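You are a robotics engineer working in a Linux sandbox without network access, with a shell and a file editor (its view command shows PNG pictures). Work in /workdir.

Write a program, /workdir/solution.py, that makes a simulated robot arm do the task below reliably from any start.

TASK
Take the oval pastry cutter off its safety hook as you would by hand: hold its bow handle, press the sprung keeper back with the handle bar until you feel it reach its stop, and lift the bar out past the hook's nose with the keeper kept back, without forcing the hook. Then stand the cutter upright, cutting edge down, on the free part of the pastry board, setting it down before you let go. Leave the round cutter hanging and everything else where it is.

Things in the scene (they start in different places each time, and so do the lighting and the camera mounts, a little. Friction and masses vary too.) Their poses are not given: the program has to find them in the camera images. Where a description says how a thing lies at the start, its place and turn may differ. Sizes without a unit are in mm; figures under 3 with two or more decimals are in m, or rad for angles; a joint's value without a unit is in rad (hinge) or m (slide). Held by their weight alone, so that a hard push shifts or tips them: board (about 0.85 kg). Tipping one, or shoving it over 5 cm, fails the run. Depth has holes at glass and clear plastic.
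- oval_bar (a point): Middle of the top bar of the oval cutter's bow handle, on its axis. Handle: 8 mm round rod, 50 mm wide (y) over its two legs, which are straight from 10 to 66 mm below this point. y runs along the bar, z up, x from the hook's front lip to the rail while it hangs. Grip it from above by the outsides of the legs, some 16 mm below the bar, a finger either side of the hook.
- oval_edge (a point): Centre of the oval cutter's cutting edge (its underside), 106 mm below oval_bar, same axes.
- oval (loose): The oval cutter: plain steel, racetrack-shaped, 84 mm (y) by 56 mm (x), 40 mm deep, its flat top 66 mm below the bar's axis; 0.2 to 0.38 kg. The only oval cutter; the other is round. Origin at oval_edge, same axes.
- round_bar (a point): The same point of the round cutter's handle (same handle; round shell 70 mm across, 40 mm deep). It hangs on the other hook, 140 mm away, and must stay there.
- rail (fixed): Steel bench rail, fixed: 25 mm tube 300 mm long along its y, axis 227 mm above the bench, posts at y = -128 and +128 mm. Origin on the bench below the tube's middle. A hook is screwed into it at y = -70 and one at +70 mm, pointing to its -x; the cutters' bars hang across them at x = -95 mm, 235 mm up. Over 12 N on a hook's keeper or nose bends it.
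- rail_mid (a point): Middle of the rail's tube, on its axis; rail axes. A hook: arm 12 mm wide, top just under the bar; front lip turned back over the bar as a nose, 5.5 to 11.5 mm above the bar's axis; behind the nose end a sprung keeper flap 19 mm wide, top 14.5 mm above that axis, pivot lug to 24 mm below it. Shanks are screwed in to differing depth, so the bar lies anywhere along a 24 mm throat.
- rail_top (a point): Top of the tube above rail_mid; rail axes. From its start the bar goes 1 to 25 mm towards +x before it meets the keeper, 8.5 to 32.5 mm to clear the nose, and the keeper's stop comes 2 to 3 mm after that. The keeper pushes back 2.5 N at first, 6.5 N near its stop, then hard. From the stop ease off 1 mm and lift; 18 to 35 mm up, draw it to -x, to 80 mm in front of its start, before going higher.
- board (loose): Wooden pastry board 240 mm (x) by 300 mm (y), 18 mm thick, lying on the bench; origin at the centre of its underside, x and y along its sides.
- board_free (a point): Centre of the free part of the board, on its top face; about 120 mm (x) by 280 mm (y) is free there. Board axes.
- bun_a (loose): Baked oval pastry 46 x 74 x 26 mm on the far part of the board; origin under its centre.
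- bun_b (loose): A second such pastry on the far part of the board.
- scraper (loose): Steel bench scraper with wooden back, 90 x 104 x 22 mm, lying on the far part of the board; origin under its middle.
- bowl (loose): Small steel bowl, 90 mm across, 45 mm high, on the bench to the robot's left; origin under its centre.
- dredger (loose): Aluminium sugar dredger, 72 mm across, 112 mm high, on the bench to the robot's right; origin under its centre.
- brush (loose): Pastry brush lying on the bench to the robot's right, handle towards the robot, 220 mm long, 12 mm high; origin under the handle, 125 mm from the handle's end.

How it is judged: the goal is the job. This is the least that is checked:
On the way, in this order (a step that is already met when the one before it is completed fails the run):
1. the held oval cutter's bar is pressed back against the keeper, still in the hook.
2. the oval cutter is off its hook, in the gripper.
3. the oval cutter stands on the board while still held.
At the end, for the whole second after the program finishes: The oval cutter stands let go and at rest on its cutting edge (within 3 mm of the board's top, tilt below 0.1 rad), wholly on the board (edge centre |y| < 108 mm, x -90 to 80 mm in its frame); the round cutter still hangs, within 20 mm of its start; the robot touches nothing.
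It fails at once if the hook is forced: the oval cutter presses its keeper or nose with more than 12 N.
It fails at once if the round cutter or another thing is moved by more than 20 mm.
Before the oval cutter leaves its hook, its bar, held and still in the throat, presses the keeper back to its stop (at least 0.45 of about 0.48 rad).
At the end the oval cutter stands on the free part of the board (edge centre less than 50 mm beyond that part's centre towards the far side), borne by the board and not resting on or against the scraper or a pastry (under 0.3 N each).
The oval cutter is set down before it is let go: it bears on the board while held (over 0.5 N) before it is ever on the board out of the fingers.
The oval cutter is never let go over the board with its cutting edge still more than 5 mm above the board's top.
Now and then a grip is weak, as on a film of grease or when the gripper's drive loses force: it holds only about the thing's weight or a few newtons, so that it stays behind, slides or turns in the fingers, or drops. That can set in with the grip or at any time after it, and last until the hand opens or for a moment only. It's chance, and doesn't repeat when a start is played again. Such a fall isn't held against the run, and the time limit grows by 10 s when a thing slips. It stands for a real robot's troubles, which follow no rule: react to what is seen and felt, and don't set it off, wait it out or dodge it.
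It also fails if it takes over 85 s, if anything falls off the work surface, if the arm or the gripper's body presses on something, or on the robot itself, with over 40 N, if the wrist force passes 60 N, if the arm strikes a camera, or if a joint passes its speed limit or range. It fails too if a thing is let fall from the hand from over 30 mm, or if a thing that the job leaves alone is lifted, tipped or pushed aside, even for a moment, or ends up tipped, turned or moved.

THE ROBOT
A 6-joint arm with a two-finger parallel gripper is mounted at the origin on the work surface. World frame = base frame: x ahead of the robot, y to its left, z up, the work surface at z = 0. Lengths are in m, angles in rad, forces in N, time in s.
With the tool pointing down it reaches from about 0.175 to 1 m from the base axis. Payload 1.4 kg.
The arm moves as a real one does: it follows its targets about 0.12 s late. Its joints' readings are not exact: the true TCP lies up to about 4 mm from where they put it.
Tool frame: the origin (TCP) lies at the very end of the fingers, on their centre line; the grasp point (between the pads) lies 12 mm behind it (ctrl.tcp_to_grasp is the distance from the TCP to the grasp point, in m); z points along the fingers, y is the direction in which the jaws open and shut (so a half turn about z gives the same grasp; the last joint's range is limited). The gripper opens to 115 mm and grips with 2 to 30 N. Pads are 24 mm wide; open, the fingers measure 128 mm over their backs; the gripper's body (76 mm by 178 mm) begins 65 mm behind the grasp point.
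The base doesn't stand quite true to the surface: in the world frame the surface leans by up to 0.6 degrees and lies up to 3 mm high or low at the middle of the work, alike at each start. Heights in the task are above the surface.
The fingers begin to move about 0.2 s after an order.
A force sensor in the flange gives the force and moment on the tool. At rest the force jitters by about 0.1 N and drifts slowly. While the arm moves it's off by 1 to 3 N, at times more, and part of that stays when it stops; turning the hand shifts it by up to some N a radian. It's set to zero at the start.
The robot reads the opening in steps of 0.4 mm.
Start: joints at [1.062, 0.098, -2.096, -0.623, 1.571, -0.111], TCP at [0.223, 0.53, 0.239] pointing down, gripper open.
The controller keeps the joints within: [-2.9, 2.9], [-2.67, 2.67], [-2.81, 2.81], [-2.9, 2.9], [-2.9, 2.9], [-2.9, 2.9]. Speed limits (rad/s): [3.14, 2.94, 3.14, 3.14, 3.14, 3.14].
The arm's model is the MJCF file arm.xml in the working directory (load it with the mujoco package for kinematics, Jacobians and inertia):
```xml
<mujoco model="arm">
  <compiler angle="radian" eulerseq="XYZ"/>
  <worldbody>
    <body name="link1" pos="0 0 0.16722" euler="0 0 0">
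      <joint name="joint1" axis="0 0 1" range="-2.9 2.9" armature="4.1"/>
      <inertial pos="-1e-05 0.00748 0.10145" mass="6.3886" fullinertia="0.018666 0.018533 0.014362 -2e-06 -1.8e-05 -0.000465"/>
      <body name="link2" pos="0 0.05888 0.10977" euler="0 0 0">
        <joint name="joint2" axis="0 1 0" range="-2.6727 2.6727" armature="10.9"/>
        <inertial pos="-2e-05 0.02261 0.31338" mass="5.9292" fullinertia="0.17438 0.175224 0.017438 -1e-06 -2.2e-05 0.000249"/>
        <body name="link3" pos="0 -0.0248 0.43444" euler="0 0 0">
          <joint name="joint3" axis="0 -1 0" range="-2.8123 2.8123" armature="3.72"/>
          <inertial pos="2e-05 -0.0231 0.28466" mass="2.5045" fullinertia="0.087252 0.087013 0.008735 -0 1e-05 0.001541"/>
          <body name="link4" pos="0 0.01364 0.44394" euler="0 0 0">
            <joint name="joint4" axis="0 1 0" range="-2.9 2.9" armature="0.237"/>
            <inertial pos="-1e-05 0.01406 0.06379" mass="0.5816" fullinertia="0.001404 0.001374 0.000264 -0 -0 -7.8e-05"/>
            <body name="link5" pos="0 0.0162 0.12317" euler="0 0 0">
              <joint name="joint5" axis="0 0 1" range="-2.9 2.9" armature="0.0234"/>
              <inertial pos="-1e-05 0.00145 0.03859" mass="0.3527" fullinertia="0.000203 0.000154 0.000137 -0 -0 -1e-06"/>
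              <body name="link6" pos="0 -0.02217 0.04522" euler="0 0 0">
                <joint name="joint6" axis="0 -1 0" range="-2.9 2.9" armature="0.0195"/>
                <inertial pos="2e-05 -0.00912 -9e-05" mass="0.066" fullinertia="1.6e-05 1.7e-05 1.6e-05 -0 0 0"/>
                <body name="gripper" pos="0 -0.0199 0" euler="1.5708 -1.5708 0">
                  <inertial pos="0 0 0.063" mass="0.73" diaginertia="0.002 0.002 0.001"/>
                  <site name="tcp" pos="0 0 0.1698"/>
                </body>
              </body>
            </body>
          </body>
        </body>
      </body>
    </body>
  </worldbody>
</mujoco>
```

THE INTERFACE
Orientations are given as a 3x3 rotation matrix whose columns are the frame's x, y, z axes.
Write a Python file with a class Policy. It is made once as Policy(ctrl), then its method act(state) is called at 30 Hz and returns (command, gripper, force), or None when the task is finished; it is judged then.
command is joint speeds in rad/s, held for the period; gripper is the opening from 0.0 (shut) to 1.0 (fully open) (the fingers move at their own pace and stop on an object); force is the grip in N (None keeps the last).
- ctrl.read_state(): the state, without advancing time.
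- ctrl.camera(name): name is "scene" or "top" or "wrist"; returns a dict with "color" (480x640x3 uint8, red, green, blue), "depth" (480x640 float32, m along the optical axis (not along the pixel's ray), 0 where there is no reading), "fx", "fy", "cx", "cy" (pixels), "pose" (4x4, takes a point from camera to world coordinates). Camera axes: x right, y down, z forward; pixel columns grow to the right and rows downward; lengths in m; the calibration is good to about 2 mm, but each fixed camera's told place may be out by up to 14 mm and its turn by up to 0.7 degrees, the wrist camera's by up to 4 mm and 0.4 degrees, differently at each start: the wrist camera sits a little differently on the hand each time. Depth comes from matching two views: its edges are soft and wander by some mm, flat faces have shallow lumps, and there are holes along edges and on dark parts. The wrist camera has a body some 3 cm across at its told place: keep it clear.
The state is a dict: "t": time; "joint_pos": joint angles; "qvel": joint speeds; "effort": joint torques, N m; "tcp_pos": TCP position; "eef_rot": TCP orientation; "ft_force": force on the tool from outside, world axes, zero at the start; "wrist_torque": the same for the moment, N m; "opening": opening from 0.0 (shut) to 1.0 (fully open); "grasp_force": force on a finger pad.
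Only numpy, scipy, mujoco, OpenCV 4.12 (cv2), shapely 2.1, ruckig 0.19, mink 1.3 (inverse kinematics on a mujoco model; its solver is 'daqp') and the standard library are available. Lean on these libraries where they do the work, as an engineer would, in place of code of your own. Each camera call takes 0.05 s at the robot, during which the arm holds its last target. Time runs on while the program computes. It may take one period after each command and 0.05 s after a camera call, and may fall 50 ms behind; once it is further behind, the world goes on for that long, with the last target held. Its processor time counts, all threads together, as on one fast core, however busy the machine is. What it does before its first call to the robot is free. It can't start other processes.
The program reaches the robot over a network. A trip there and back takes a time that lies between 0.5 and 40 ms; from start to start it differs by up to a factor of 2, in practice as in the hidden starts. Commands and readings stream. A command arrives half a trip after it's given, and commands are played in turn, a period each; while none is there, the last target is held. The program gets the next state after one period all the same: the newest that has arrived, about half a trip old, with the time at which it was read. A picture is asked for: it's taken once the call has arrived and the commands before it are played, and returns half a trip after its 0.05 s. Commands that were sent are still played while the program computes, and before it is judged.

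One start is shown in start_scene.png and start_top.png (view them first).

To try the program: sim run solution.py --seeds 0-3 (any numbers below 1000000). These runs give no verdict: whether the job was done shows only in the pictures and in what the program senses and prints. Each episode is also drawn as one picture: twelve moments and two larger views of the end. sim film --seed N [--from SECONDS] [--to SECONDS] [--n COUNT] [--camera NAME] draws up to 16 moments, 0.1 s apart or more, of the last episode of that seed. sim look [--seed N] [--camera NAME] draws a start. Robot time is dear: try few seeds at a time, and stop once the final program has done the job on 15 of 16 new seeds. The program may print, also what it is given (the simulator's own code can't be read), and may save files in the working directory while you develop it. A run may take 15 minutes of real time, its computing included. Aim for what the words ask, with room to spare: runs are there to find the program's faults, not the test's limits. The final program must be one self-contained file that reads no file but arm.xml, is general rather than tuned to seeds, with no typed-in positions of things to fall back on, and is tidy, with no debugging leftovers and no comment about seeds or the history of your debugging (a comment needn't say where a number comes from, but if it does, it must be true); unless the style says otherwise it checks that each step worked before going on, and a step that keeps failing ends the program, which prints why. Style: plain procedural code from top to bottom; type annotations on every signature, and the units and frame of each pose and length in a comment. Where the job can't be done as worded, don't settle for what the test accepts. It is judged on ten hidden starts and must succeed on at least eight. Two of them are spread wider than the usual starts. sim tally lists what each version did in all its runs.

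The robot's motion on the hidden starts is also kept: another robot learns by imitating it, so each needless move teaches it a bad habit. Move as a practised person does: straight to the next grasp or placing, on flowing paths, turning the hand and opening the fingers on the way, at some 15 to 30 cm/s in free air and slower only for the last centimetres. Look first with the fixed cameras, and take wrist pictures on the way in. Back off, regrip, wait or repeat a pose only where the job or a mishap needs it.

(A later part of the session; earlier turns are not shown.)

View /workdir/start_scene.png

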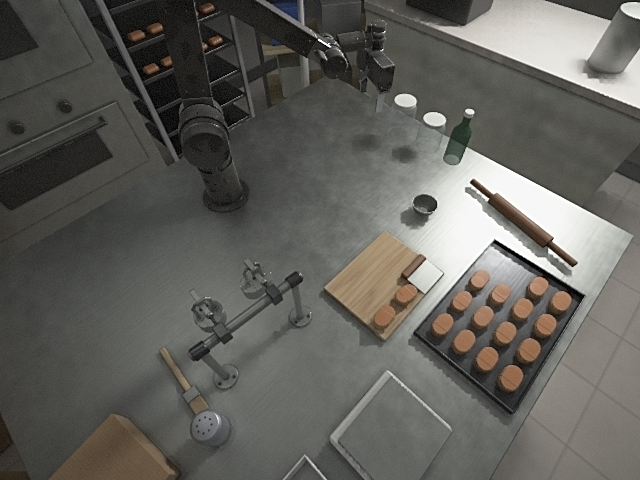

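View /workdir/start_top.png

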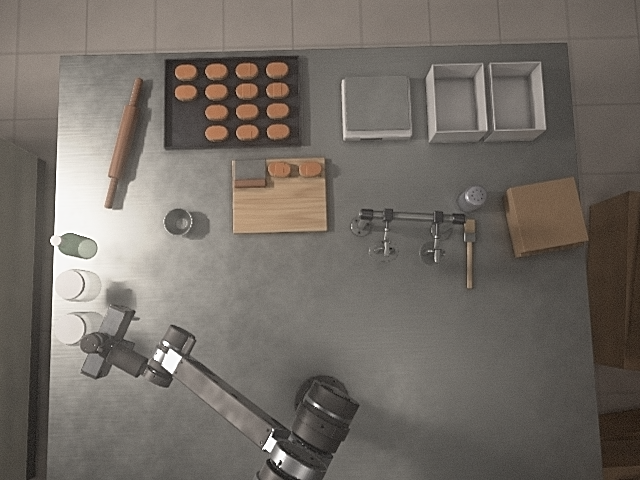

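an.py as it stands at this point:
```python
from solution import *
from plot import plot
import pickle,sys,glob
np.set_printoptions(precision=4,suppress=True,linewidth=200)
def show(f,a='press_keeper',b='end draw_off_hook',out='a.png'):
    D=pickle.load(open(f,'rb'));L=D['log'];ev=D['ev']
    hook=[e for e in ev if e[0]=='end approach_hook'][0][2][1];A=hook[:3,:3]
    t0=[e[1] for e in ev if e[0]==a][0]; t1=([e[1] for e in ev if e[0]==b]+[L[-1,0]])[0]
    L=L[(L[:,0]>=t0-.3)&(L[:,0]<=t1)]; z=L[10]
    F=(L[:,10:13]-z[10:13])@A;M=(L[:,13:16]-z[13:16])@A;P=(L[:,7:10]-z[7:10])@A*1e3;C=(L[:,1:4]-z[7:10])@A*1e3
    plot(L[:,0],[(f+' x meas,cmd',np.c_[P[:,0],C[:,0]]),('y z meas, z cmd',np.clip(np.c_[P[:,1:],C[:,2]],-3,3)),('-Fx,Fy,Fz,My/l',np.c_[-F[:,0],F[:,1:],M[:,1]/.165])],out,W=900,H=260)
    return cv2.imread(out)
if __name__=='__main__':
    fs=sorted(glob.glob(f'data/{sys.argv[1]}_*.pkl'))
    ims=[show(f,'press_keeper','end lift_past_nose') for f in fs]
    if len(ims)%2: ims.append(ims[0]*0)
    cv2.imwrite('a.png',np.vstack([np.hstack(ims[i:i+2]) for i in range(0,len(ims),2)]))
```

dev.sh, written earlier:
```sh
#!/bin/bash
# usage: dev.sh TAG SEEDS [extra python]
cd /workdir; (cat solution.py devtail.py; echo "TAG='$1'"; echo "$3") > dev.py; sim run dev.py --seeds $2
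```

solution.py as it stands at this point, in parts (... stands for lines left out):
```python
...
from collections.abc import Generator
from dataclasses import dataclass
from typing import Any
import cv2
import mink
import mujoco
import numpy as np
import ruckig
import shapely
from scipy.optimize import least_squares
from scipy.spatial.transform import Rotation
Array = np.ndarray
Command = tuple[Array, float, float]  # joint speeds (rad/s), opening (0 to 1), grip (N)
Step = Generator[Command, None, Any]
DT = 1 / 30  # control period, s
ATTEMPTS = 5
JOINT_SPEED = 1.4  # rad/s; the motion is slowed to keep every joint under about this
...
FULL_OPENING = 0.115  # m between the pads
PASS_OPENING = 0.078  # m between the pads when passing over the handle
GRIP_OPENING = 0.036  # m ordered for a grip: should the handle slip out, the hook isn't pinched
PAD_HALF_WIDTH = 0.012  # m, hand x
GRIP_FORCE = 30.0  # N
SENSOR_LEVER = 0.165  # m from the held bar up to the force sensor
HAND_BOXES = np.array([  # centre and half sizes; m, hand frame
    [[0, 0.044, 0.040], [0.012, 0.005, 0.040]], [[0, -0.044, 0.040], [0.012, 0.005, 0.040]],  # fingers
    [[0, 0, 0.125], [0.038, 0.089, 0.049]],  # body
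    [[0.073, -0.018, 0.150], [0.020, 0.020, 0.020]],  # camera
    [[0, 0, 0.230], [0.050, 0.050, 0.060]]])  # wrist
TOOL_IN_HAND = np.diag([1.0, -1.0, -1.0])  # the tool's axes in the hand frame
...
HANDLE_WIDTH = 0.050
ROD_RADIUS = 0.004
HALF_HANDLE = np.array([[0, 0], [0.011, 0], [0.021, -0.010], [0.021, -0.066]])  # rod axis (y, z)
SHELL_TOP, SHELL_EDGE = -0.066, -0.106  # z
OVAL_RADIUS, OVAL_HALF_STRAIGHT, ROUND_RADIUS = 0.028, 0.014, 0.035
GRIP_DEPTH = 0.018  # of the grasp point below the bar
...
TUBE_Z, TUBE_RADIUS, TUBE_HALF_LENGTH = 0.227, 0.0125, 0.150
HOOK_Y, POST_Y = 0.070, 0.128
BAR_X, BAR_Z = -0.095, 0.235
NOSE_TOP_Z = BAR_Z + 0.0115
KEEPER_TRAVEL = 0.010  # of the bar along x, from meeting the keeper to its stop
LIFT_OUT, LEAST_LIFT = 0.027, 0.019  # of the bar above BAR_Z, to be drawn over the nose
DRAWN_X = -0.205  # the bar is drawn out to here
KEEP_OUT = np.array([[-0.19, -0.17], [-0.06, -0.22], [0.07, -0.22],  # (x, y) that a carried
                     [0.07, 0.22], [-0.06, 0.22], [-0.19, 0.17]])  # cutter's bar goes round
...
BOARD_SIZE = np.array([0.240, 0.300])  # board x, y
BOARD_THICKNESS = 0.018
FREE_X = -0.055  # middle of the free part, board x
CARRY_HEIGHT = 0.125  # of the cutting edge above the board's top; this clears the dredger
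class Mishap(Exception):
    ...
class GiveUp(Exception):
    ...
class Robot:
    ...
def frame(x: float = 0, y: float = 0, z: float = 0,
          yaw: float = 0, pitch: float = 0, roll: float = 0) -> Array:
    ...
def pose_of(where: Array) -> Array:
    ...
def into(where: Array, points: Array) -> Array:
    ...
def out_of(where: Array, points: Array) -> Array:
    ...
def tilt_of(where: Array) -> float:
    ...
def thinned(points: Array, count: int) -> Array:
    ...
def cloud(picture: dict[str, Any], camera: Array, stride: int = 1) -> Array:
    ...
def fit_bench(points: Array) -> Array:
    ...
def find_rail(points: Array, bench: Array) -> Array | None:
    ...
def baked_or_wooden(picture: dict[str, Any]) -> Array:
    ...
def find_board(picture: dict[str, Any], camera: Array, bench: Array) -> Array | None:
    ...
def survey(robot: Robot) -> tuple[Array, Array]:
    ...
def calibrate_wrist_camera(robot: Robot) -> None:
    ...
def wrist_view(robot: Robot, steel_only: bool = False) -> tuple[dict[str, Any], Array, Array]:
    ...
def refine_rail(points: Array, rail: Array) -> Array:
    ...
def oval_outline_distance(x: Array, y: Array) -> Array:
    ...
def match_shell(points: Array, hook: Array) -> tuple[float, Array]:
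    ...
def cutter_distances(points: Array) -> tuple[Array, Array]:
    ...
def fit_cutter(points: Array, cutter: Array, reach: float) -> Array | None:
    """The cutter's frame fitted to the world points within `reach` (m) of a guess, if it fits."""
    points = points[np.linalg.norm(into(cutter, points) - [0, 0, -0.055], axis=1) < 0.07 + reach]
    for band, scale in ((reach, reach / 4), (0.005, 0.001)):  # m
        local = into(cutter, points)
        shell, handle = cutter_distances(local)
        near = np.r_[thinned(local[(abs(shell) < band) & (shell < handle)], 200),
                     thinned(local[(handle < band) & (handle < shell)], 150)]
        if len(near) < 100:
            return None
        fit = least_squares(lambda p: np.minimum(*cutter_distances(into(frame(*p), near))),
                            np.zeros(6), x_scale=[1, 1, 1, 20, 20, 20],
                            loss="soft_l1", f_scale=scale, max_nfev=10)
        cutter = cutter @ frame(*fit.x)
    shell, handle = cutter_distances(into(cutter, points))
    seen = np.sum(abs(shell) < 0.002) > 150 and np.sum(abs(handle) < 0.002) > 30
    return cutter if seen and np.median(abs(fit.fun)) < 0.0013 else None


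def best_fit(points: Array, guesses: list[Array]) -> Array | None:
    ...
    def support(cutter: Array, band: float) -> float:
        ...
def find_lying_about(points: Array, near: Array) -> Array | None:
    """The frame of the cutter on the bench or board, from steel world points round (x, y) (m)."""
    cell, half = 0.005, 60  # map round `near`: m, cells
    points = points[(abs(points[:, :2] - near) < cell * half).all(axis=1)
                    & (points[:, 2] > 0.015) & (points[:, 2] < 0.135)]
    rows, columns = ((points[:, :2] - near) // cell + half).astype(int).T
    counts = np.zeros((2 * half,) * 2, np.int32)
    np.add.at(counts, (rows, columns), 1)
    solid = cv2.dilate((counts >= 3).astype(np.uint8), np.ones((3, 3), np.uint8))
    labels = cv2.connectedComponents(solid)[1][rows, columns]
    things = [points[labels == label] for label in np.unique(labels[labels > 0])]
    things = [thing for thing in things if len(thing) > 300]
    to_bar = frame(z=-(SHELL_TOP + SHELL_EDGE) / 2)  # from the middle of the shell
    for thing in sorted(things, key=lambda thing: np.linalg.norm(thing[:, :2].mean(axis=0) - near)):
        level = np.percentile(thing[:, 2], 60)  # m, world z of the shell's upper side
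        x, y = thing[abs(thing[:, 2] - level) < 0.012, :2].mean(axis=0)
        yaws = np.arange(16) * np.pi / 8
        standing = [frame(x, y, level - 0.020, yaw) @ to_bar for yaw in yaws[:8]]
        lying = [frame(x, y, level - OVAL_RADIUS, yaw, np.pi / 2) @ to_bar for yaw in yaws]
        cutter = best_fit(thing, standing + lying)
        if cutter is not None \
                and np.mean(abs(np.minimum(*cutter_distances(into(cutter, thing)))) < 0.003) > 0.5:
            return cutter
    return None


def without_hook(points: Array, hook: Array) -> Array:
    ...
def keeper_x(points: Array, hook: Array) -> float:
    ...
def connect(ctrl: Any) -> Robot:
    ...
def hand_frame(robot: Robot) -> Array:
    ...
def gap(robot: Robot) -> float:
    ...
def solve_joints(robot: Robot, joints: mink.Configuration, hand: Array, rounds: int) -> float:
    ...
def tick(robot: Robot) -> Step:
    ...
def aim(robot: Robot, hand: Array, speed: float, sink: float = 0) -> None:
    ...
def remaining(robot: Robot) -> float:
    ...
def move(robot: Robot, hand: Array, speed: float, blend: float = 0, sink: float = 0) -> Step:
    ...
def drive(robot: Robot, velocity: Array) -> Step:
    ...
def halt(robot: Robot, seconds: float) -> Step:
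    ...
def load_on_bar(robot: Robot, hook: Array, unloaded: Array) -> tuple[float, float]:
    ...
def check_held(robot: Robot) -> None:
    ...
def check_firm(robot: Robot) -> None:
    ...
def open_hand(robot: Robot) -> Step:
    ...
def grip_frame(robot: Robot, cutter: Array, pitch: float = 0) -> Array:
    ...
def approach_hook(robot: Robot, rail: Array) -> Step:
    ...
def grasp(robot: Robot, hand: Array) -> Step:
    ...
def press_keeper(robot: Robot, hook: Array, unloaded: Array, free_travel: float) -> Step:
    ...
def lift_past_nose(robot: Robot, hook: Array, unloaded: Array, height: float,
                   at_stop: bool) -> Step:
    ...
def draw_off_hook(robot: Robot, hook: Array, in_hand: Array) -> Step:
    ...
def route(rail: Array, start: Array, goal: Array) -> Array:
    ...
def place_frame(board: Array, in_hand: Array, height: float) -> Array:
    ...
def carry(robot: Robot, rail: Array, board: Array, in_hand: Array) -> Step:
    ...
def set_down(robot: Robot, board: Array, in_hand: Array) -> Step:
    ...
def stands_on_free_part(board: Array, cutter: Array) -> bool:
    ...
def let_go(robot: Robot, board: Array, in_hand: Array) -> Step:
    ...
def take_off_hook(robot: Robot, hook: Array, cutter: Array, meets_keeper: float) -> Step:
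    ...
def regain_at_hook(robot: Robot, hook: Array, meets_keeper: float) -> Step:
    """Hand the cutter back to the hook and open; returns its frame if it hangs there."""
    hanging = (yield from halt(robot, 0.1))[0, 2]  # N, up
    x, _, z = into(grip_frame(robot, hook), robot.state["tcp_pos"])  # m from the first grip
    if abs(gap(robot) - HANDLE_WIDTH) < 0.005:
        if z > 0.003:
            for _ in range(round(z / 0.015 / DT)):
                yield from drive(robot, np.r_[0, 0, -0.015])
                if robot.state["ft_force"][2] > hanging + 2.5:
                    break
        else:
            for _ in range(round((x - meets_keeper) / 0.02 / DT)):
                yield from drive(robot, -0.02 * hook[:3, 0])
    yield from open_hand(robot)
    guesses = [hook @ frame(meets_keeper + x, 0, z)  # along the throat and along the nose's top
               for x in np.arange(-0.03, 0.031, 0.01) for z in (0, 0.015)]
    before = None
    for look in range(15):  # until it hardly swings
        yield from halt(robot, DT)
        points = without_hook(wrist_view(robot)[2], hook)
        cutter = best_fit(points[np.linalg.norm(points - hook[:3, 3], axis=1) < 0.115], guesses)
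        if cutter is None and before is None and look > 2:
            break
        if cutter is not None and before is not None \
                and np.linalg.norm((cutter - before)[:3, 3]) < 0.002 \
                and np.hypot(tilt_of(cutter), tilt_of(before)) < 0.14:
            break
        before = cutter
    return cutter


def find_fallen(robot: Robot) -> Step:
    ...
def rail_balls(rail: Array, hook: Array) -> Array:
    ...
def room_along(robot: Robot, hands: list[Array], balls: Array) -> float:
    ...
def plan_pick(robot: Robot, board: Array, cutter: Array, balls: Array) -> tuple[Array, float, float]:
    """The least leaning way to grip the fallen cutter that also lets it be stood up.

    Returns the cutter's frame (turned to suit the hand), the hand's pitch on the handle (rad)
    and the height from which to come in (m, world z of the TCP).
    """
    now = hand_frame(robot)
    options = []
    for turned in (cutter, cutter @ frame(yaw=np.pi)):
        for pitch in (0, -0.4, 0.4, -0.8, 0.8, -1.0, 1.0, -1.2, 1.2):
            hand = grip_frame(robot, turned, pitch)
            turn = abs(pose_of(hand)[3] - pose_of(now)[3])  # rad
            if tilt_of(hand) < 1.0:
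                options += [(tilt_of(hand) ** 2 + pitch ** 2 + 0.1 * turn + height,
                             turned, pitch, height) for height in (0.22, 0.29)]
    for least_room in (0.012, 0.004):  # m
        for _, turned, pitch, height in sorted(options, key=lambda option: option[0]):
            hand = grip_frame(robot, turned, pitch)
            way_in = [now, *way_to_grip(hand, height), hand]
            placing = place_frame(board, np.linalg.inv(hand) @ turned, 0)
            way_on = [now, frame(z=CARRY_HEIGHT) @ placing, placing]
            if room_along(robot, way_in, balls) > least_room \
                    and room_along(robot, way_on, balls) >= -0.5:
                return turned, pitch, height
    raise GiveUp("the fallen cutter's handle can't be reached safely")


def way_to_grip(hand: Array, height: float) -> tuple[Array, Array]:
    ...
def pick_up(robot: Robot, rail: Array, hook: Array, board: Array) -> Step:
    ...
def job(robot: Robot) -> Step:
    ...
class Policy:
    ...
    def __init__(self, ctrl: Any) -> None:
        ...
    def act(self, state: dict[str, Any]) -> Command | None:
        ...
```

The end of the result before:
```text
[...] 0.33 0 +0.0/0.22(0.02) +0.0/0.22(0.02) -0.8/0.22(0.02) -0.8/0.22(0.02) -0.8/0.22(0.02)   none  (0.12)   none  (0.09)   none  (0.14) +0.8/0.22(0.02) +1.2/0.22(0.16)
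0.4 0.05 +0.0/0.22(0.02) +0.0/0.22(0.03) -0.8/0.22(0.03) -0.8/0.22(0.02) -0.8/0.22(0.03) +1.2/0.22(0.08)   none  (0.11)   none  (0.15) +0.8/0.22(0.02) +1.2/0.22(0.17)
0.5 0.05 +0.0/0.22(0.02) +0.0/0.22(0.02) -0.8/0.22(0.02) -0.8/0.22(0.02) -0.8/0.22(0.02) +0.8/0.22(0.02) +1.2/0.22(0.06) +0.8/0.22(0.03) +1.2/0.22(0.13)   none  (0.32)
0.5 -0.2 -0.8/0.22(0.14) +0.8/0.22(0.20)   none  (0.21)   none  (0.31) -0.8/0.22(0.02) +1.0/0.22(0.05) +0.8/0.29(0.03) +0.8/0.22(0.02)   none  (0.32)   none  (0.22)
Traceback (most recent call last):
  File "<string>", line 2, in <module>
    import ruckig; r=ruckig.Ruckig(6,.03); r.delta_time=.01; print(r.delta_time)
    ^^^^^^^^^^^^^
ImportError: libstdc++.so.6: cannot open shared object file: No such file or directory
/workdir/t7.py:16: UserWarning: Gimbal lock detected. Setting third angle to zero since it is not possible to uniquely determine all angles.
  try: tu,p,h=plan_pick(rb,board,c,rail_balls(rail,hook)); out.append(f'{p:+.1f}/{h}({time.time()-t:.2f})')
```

```bash
cd /workdir; cat > e5.py <<'E'
exec(open('ed.py').read())
rep('''            turn = abs(pose_of(hand)[3] - pose_of(now)[3])  # rad
            if tilt_of(hand) < 1.0:
''','''            if tilt_of(hand) < 1.0:
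                turn = abs(pose_of(hand)[3] - pose_of(now)[3])  # rad
''')
open('solution.py','w').write(s)
E
python e5.py; ./dev.sh d 10-13 "FAULT=make_fault([('lift_past_nose',0.7,'weak'),('carry',0.2,'drop'),('draw_off_hook',0.55,'drop'),('set_down',0.1,'drop')])"
```

```text
seed 10: ran (25.98 s, 0.5 s of it while the program computed)
  peaks (forces smoothed over 0.04 s; joint_speed as a share of its limit): {'wrist_N': 7.68, 'joint_speed': 0.43}
  printed:
    FAULT ('carry', 0.2, 'drop')
    At 11.1 s the cutter has slipped out of the fingers.
    d_047 approach_hook@0.1 grasp@2.6 press_keeper@3.9 lift_past_nose@7.6 draw_off_hook@9.2 carry@10.2 EXC carry@11.1 pick_up@11.1 find_fallen@11.1
    Done: the oval cutter stands on the board.
    d_047 approach_hook@0.1 grasp@2.6 press_keeper@3.9 lift_past_nose@7.6 draw_off_hook@9.2 carry@10.2 EXC carry@11.1 pick_up@11.1 find_fallen@11.1 grasp@17.3 carry@19.9 set_down@22.1 let_go@23.6
seed 11: ran (32.69 s, 0.35 s of it while the program computed)
  peaks (forces smoothed over 0.04 s; joint_speed as a share of its limit): {'wrist_N': 8.95, 'joint_speed': 0.49}
  printed:
    FAULT ('set_down', 0.1, 'drop')
    At 13.0 s the cutter has slipped out of the fingers.
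    d_068 approach_hook@0.1 grasp@2.5 press_keeper@3.9 lift_past_nose@6.7 draw_off_hook@8.3 carry@9.3 set_down@12.2 EXC set_down@13.0 pick_up@13.0 find_fallen@13.0
    At 16.1 s the fallen cutter is not where it was seen.
    d_068 approach_hook@0.1 grasp@2.5 press_keeper@3.9 lift_past_nose@6.7 draw_off_hook@8.3 carry@9.3 set_down@12.2 EXC set_down@13.0 pick_up@13.0 find_fallen@13.0 EXC pick_up@16.1 pick_up@16.1 find_fallen@16.1
    At 20.7 s the grip doesn't build up.
    d_068 approach_hook@0.1 grasp@2.5 press_keeper@3.9 lift_past_nose@6.7 draw_off_hook@8.3 carry@9.3 set_down@12.2 EXC set_down@13.0 pick_up@13.0 find_fallen@13.0 EXC pick_up@16.1 pick_up@16.1 find_fallen@16.1 grasp@18.4 EXC grasp@20.7 EXC pick_up@20.7 pick_up@20.7 find_fallen@20.7
    Done: the oval cutter stands on the board.
    d_068 approach_hook@0.1 grasp@2.5 press_keeper@3.9 lift_past_nose@6.7 draw_off_hook@8.3 carry@9.3 set_down@12.2 EXC set_down@13.0 pick_up@13.0 find_fallen@13.0 EXC pick_up@16.1 pick_up@16.1 find_fallen@16.1 grasp@18.4 EXC grasp@20.7 EXC pick_up@20.7 pick_up@20.7 find_fallen@20.7 grasp@24.4 carry@26.9 set_down@28.8 let_go@30.3
seed 12: ran (22.83 s, 0.12 s of it while the program computed)
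  peaks (forces smoothed over 0.04 s; joint_speed as a share of its limit): {'wrist_N': 8.17, 'joint_speed': 0.22}
  printed:
    FAULT ('lift_past_nose', 0.7, 'weak')
    At 9.5 s the handle gives way in the fingers and the keeper closes.
    Done: the oval cutter stands on the board.
    d_251 approach_hook@0.1 grasp@3.7 press_keeper@5.0 lift_past_nose@8.7 EXC lift_past_nose@9.5 regain_at_hook@9.5 grasp@10.3 press_keeper@11.4 lift_past_nose@13.9 draw_off_hook@15.4 carry@16.4 set_down@18.9 let_go@20.4
seed 13: ran (14.39 s, 0.72 s of it while the program computed)
  peaks (forces smoothed over 0.04 s; joint_speed as a share of its limit): {'wrist_N': 8.03, 'joint_speed': 0.22}
  printed:
    FAULT ('draw_off_hook', 0.55, 'drop')
    At 11.4 s the cutter has slipped out of the fingers.
    Stopped: the fallen cutter's handle can't be reached safely.
    d_778 approach_hook@0.1 grasp@3.5 press_keeper@4.8 lift_past_nose@8.5 draw_off_hook@10.1 carry@11.1 EXC carry@11.4 pick_up@11.4 find_fallen@11.4 EXC pick_up@12.3
seed 10 drawn, picture: /workdir/pics/film_27_10.png
seed 11 drawn, picture: /workdir/pics/film_27_11.png
seed 12 drawn, picture: /workdir/pics/film_27_12.png
seed 13 drawn, picture: /workdir/pics/film_27_13.png
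4 run
```

```bash
cd /workdir; cat > fv.py <<'E'
from an import *
def overlay(p,cam,c):
    im=p['color'][...,::-1].copy()
    a=np.linspace(0,2*np.pi,40); ring=np.c_[.028*np.cos(a),.028*np.sin(a)+.014*np.sign(np.sin(a))]
    H=np.r_[HALF_HANDLE[::-1]*[-1,1],HALF_HANDLE]
    for P in (np.c_[ring,np.full(40,-.066)],np.c_[ring,np.full(40,-.106)],np.c_[np.zeros(8),H]):
        q=into(cam,out_of(c,P)); cv2.polylines(im,[np.c_[q[:,0]/q[:,2]*p['fx']+p['cx'],q[:,1]/q[:,2]*p['fy']+p['cy']].astype(np.int32)],False,(0,255,0),1)
    return im
if __name__=='__main__':
  ims=[]
  for f in sys.argv[1:]:
    D=pickle.load(open(f'data/{f}.pkl','rb'))
    rail=[e for e in D['ev'] if e[0]=='end approach_hook'][0][2][0]
    for e in D['ev']:
        if e[0]=='grasp': print('grasp',pose_of(e[2][0]))
        if e[0]=='end find_fallen':
            c=e[2][0]; print(f,e[1],pose_of(c),'in rail',pose_of(np.linalg.inv(rail)@c))
            ps=[p for p in D['pics'] if p[2]>=e[1]-.05][1:3]
            for p in ps:
                p=p[3];ims.append(overlay(p,p['pose']@np.linalg.inv(D['told'])@D['true'],c))
  while len(ims)%3: ims.append(ims[0]*0)
  cv2.imwrite('a.png',np.vstack([np.hstack(ims[i:i+3]) for i in range(0,len(ims),3)]))
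E
python fv.py d_047 d_068 d_778
```

View /workdir/a.png

```text
grasp [ 0.5946  0.277   0.2053 -0.1615  0.      0.    ]
d_047 14.775 [0.4149 0.1576 0.0215 1.424  1.5121 2.5415] in rail [-0.2534 -0.0771  0.0229  1.5855  1.5121  2.5415]
grasp [ 0.4047  0.1842  0.0198 -1.116   0.7781  0.0056]
grasp [ 0.5829  0.2438  0.2083 -0.6517  0.      0.    ]
d_068 14.6417 [ 0.4385 -0.2584  0.1229 -0.57    0.021   0.0138] in rail [ 0.0951 -0.4179  0.121   0.0817  0.021   0.0138]
d_068 16.8833 [ 0.4308 -0.25    0.1221  3.1087  0.0057  0.0176] in rail [ 0.0839 -0.4159  0.1202 -2.5228  0.0057  0.0176]
grasp [ 0.4305 -0.2521  0.0927 -0.0935 -0.0037 -0.0112]
d_068 22.3333 [ 0.3534 -0.2449  0.0288 -1.7196  1.5566  1.52  ] in rail [ 0.0192 -0.4588  0.0269 -1.0679  1.5566  1.52  ]
grasp [ 0.3789 -0.2471  0.0182 -0.1051 -0.5659 -0.0055]
grasp [ 0.5221 -0.1471  0.2075  0.4626  0.      0.    ]
d_778 12.325 [ 0.5049 -0.082   0.1225  0.3317  0.0103  0.0014] in rail [-0.082  -0.0039  0.1209 -0.131   0.0103  0.0014]
```

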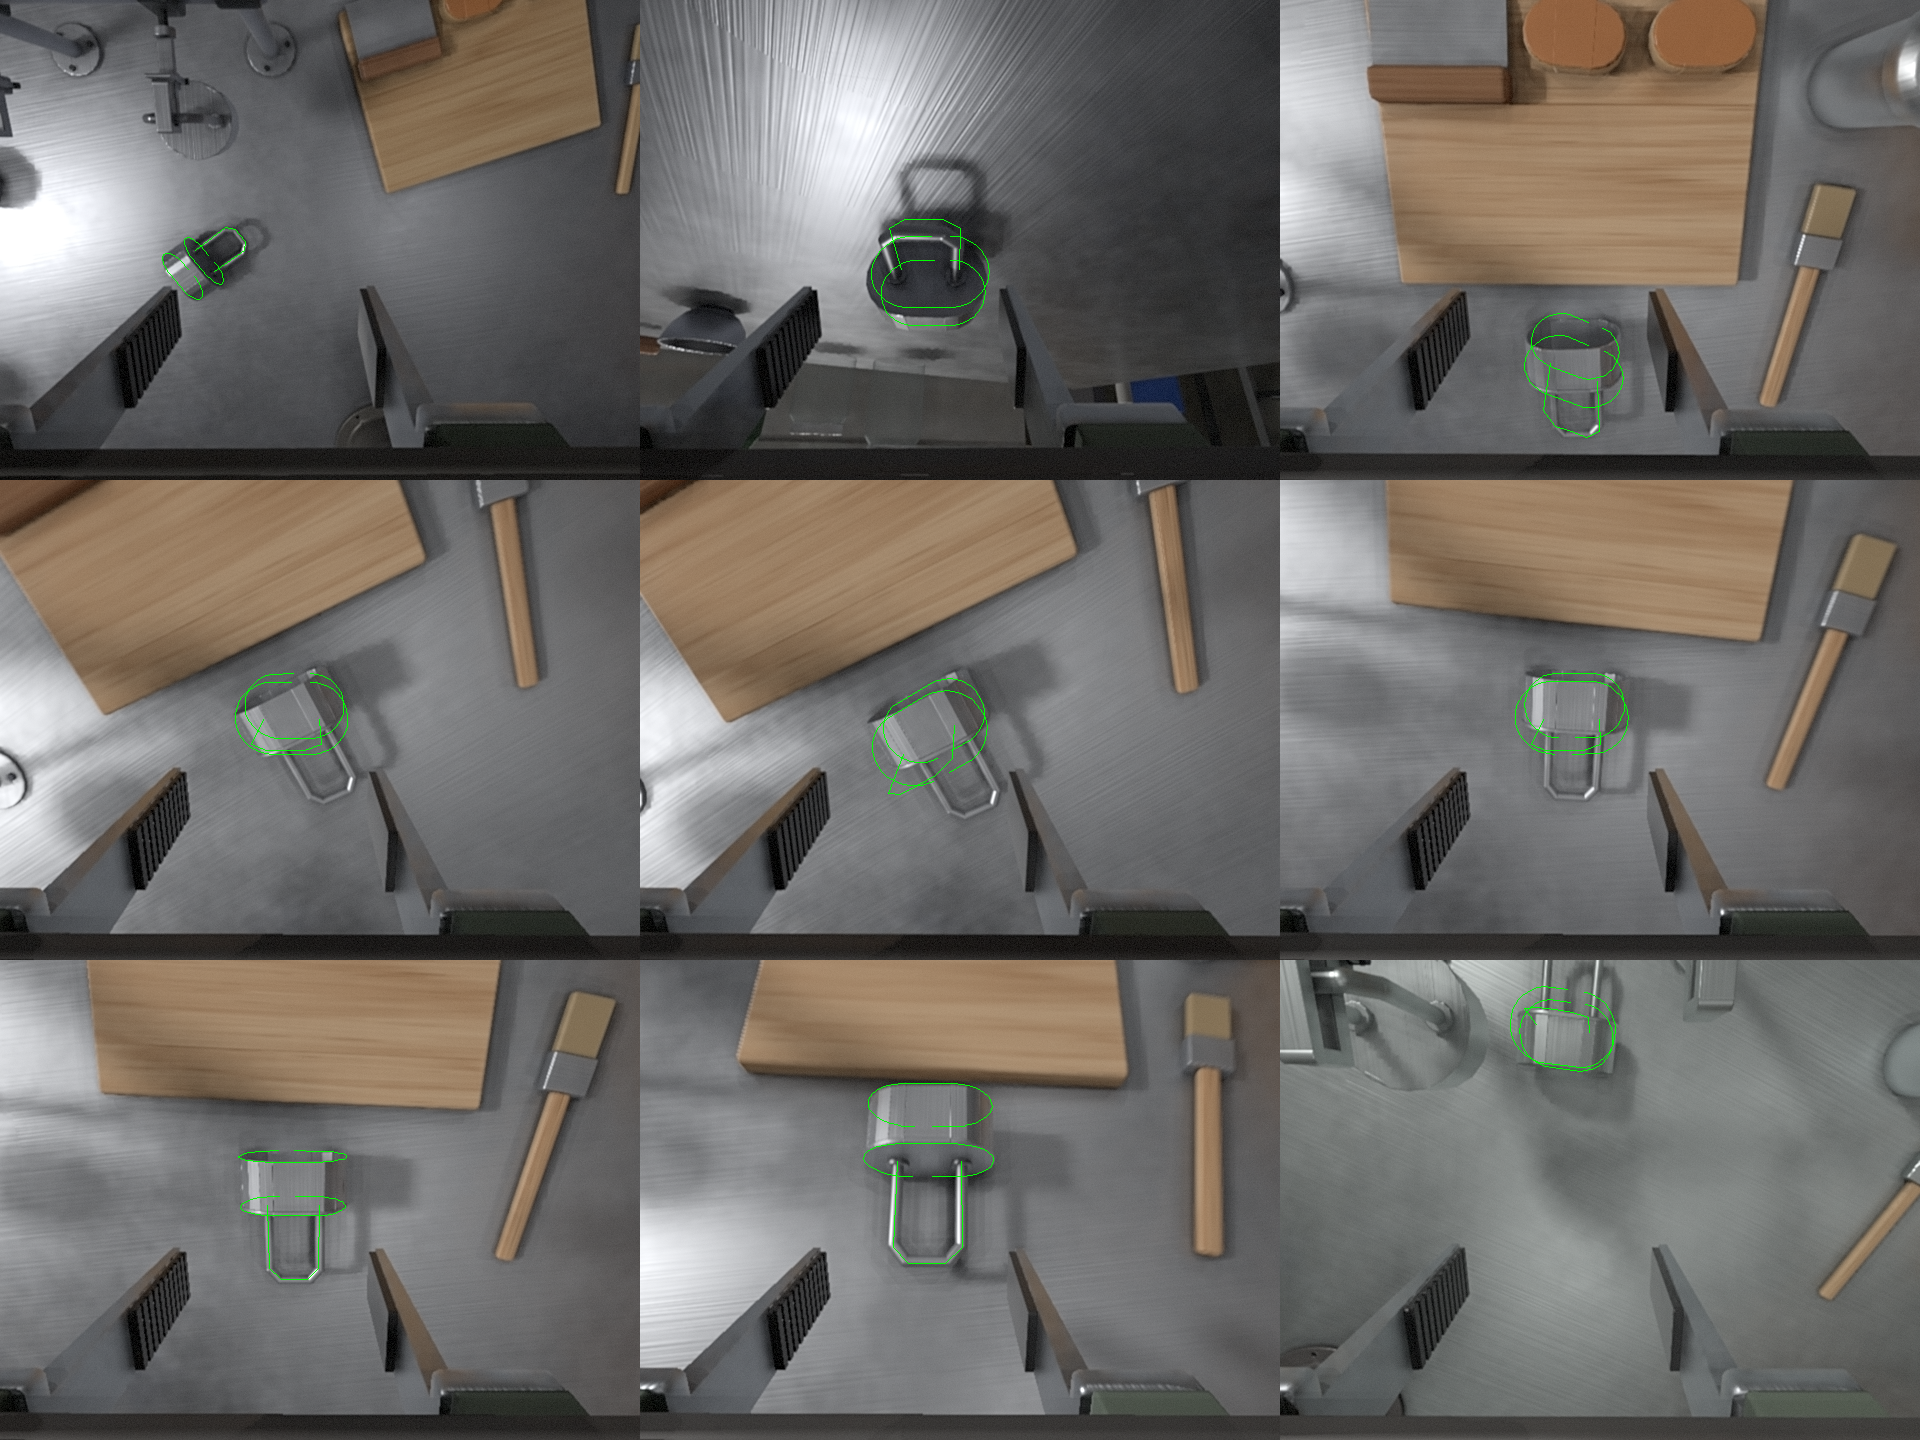

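```bash
cd /workdir; cat > e6.py <<'E'
exec(open('ed.py').read())
rep('''    shell, handle = cutter_distances(into(cutter, points))
    seen = np.sum(abs(shell) < 0.002) > 150 and np.sum(abs(handle) < 0.002) > 30
    return''','''    shell, handle = cutter_distances(into(cutter, points))
    seen = np.sum(abs(shell) < 0.002) > 100 and np.sum((handle < 0.002) & (shell > 0.012)) > 20
    return''')
func('best_fit','''
def best_fit(points: Array, guesses: list[Array], tries: int) -> Array | None:
    """The cutter's frame fitted to world points (m), starting from the likeliest guesses."""
    sample = thinned(points, 1500)

    def support(cutter: Array, band: float) -> float:
        shell, handle = cutter_distances(into(cutter, sample))
        on_shell, on_handle = np.maximum(1 - abs(np.array([shell, handle])) / band, 0)
        return on_shell.sum() + 5 * on_handle[shell > 0.012].sum()

    likeliest = sorted(guesses, key=lambda guess: -support(guess, 0.012))[:tries]
    fits = [fit for guess in likeliest if (fit := fit_cutter(points, guess, 0.02)) is not None]
    return max(fits, key=lambda fit: support(fit, 0.003), default=None)
''')
rep("< 0.115], guesses)","< 0.115], guesses, 2)")
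rep("best_fit(thing, standing + lying)","best_fit(thing, standing + lying, 4)")
rep('''        level = np.percentile(thing[:, 2], 60)  # m, world z of the shell's upper side
''','''        counts, edges = np.histogram(thing[:, 2], np.arange(0.032, 0.085, 0.004))
        level = edges[counts.argmax()] + 0.002  # m, world z of the shell's upper side
        if counts.max() < 30:
            continue
''')
rep("abs(thing[:, 2] - level) < 0.012, :2]","abs(thing[:, 2] - level) < 0.008, :2]")
rep("len(thing) > 300","len(thing) > 200")
open('solution.py','w').write(s)
E
python e6.py; cat > t8.py <<'E'
from fv import *
import time
from types import SimpleNamespace as NS
ims=[]
for f in sys.argv[1:]:
    D=pickle.load(open(f'data/{f}.pkl','rb'))
    ps=[p for p in D['pics'] if p[1]=='find_fallen']; last=None
    for n,ph,t,p,op in ps:
        if last is not None and abs(p['pose']-last).max()<0.004: continue
        last=p['pose']
        rb=NS(ctrl=NS(camera=lambda n:p),camera_told=D['told'],camera_true=D['true'],state=dict(opening=.078/.115))
        _,h,P=wrist_view(rb,True);t0=time.time(); c=find_lying_about(P,h[:2,3])
        if c is not None:
            s,hh=cutter_distances(into(c,P)); near=np.minimum(s,hh)
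            print(f,round(t,1),pose_of(c),'handle',((hh<.002)&(s>.012)).sum(),'shell',(abs(s)<.002).sum(),round(time.time()-t0,2))
        else: print(f,round(t,1),None)
        im=overlay(p,h@D['true'],c) if c is not None else p['color'][...,::-1].copy()
        ims.append(cv2.resize(im,(480,360)))
while len(ims)%4: ims.append(ims[0]*0)
cv2.imwrite('a.png',np.vstack([np.hstack(ims[i:i+4]) for i in range(0,len(ims),4)]))
E
python t8.py d_047 d_068 d_778 c_997 c_933 2>&1 | grep -v -i warn
```

View /workdir/a.png

```text
d_047 12.0 [0.4158 0.159  0.0247 1.6401 1.5325 2.7475] handle 155 shell 308 0.14
d_047 13.1 [ 0.4156  0.1588  0.0238  2.2384  1.5254 -2.9355] handle 160 shell 325 0.14
d_047 13.4 [ 0.4176  0.1598  0.0241  2.1329  1.5299 -3.0643] handle 153 shell 346 0.14
d_047 14.7 [0.4136 0.1574 0.0223 1.8302 1.5265 2.9657] handle 95 shell 505 0.12
d_047 17.3 None
d_068 14.6 None
d_068 16.1 [ 0.352  -0.2462  0.0288 -1.805   1.5625  1.4224] handle 279 shell 1439 0.12
d_068 16.6 [ 0.3527 -0.2449  0.029   2.7739  1.5676 -0.2673] handle 335 shell 1711 0.13
d_068 18.3 [ 0.3523 -0.2455  0.0288 -1.6326  1.5628  1.6054] handle 281 shell 1454 0.13
d_068 22.3 [ 0.353  -0.2453  0.029   2.1815  1.5667 -0.8586] handle 309 shell 1522 0.13
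d_068 24.3 [ 0.3552 -0.2447  0.0281 -2.4857  1.5606  0.7587] handle 585 shell 2597 0.12
d_778 12.3 [ 0.5785 -0.056   0.0274 -2.6935  1.5492 -3.044 ] handle 181 shell 1353 0.12
c_997 23.4 [ 0.3716  0.1175  0.0312 -0.2684  1.5512  3.0554] handle 159 shell 562 0.11
c_933 13.1 [ 0.3419  0.0035  0.1103 -0.0629 -0.0023  0.0095] handle 210 shell 1139 0.11
```

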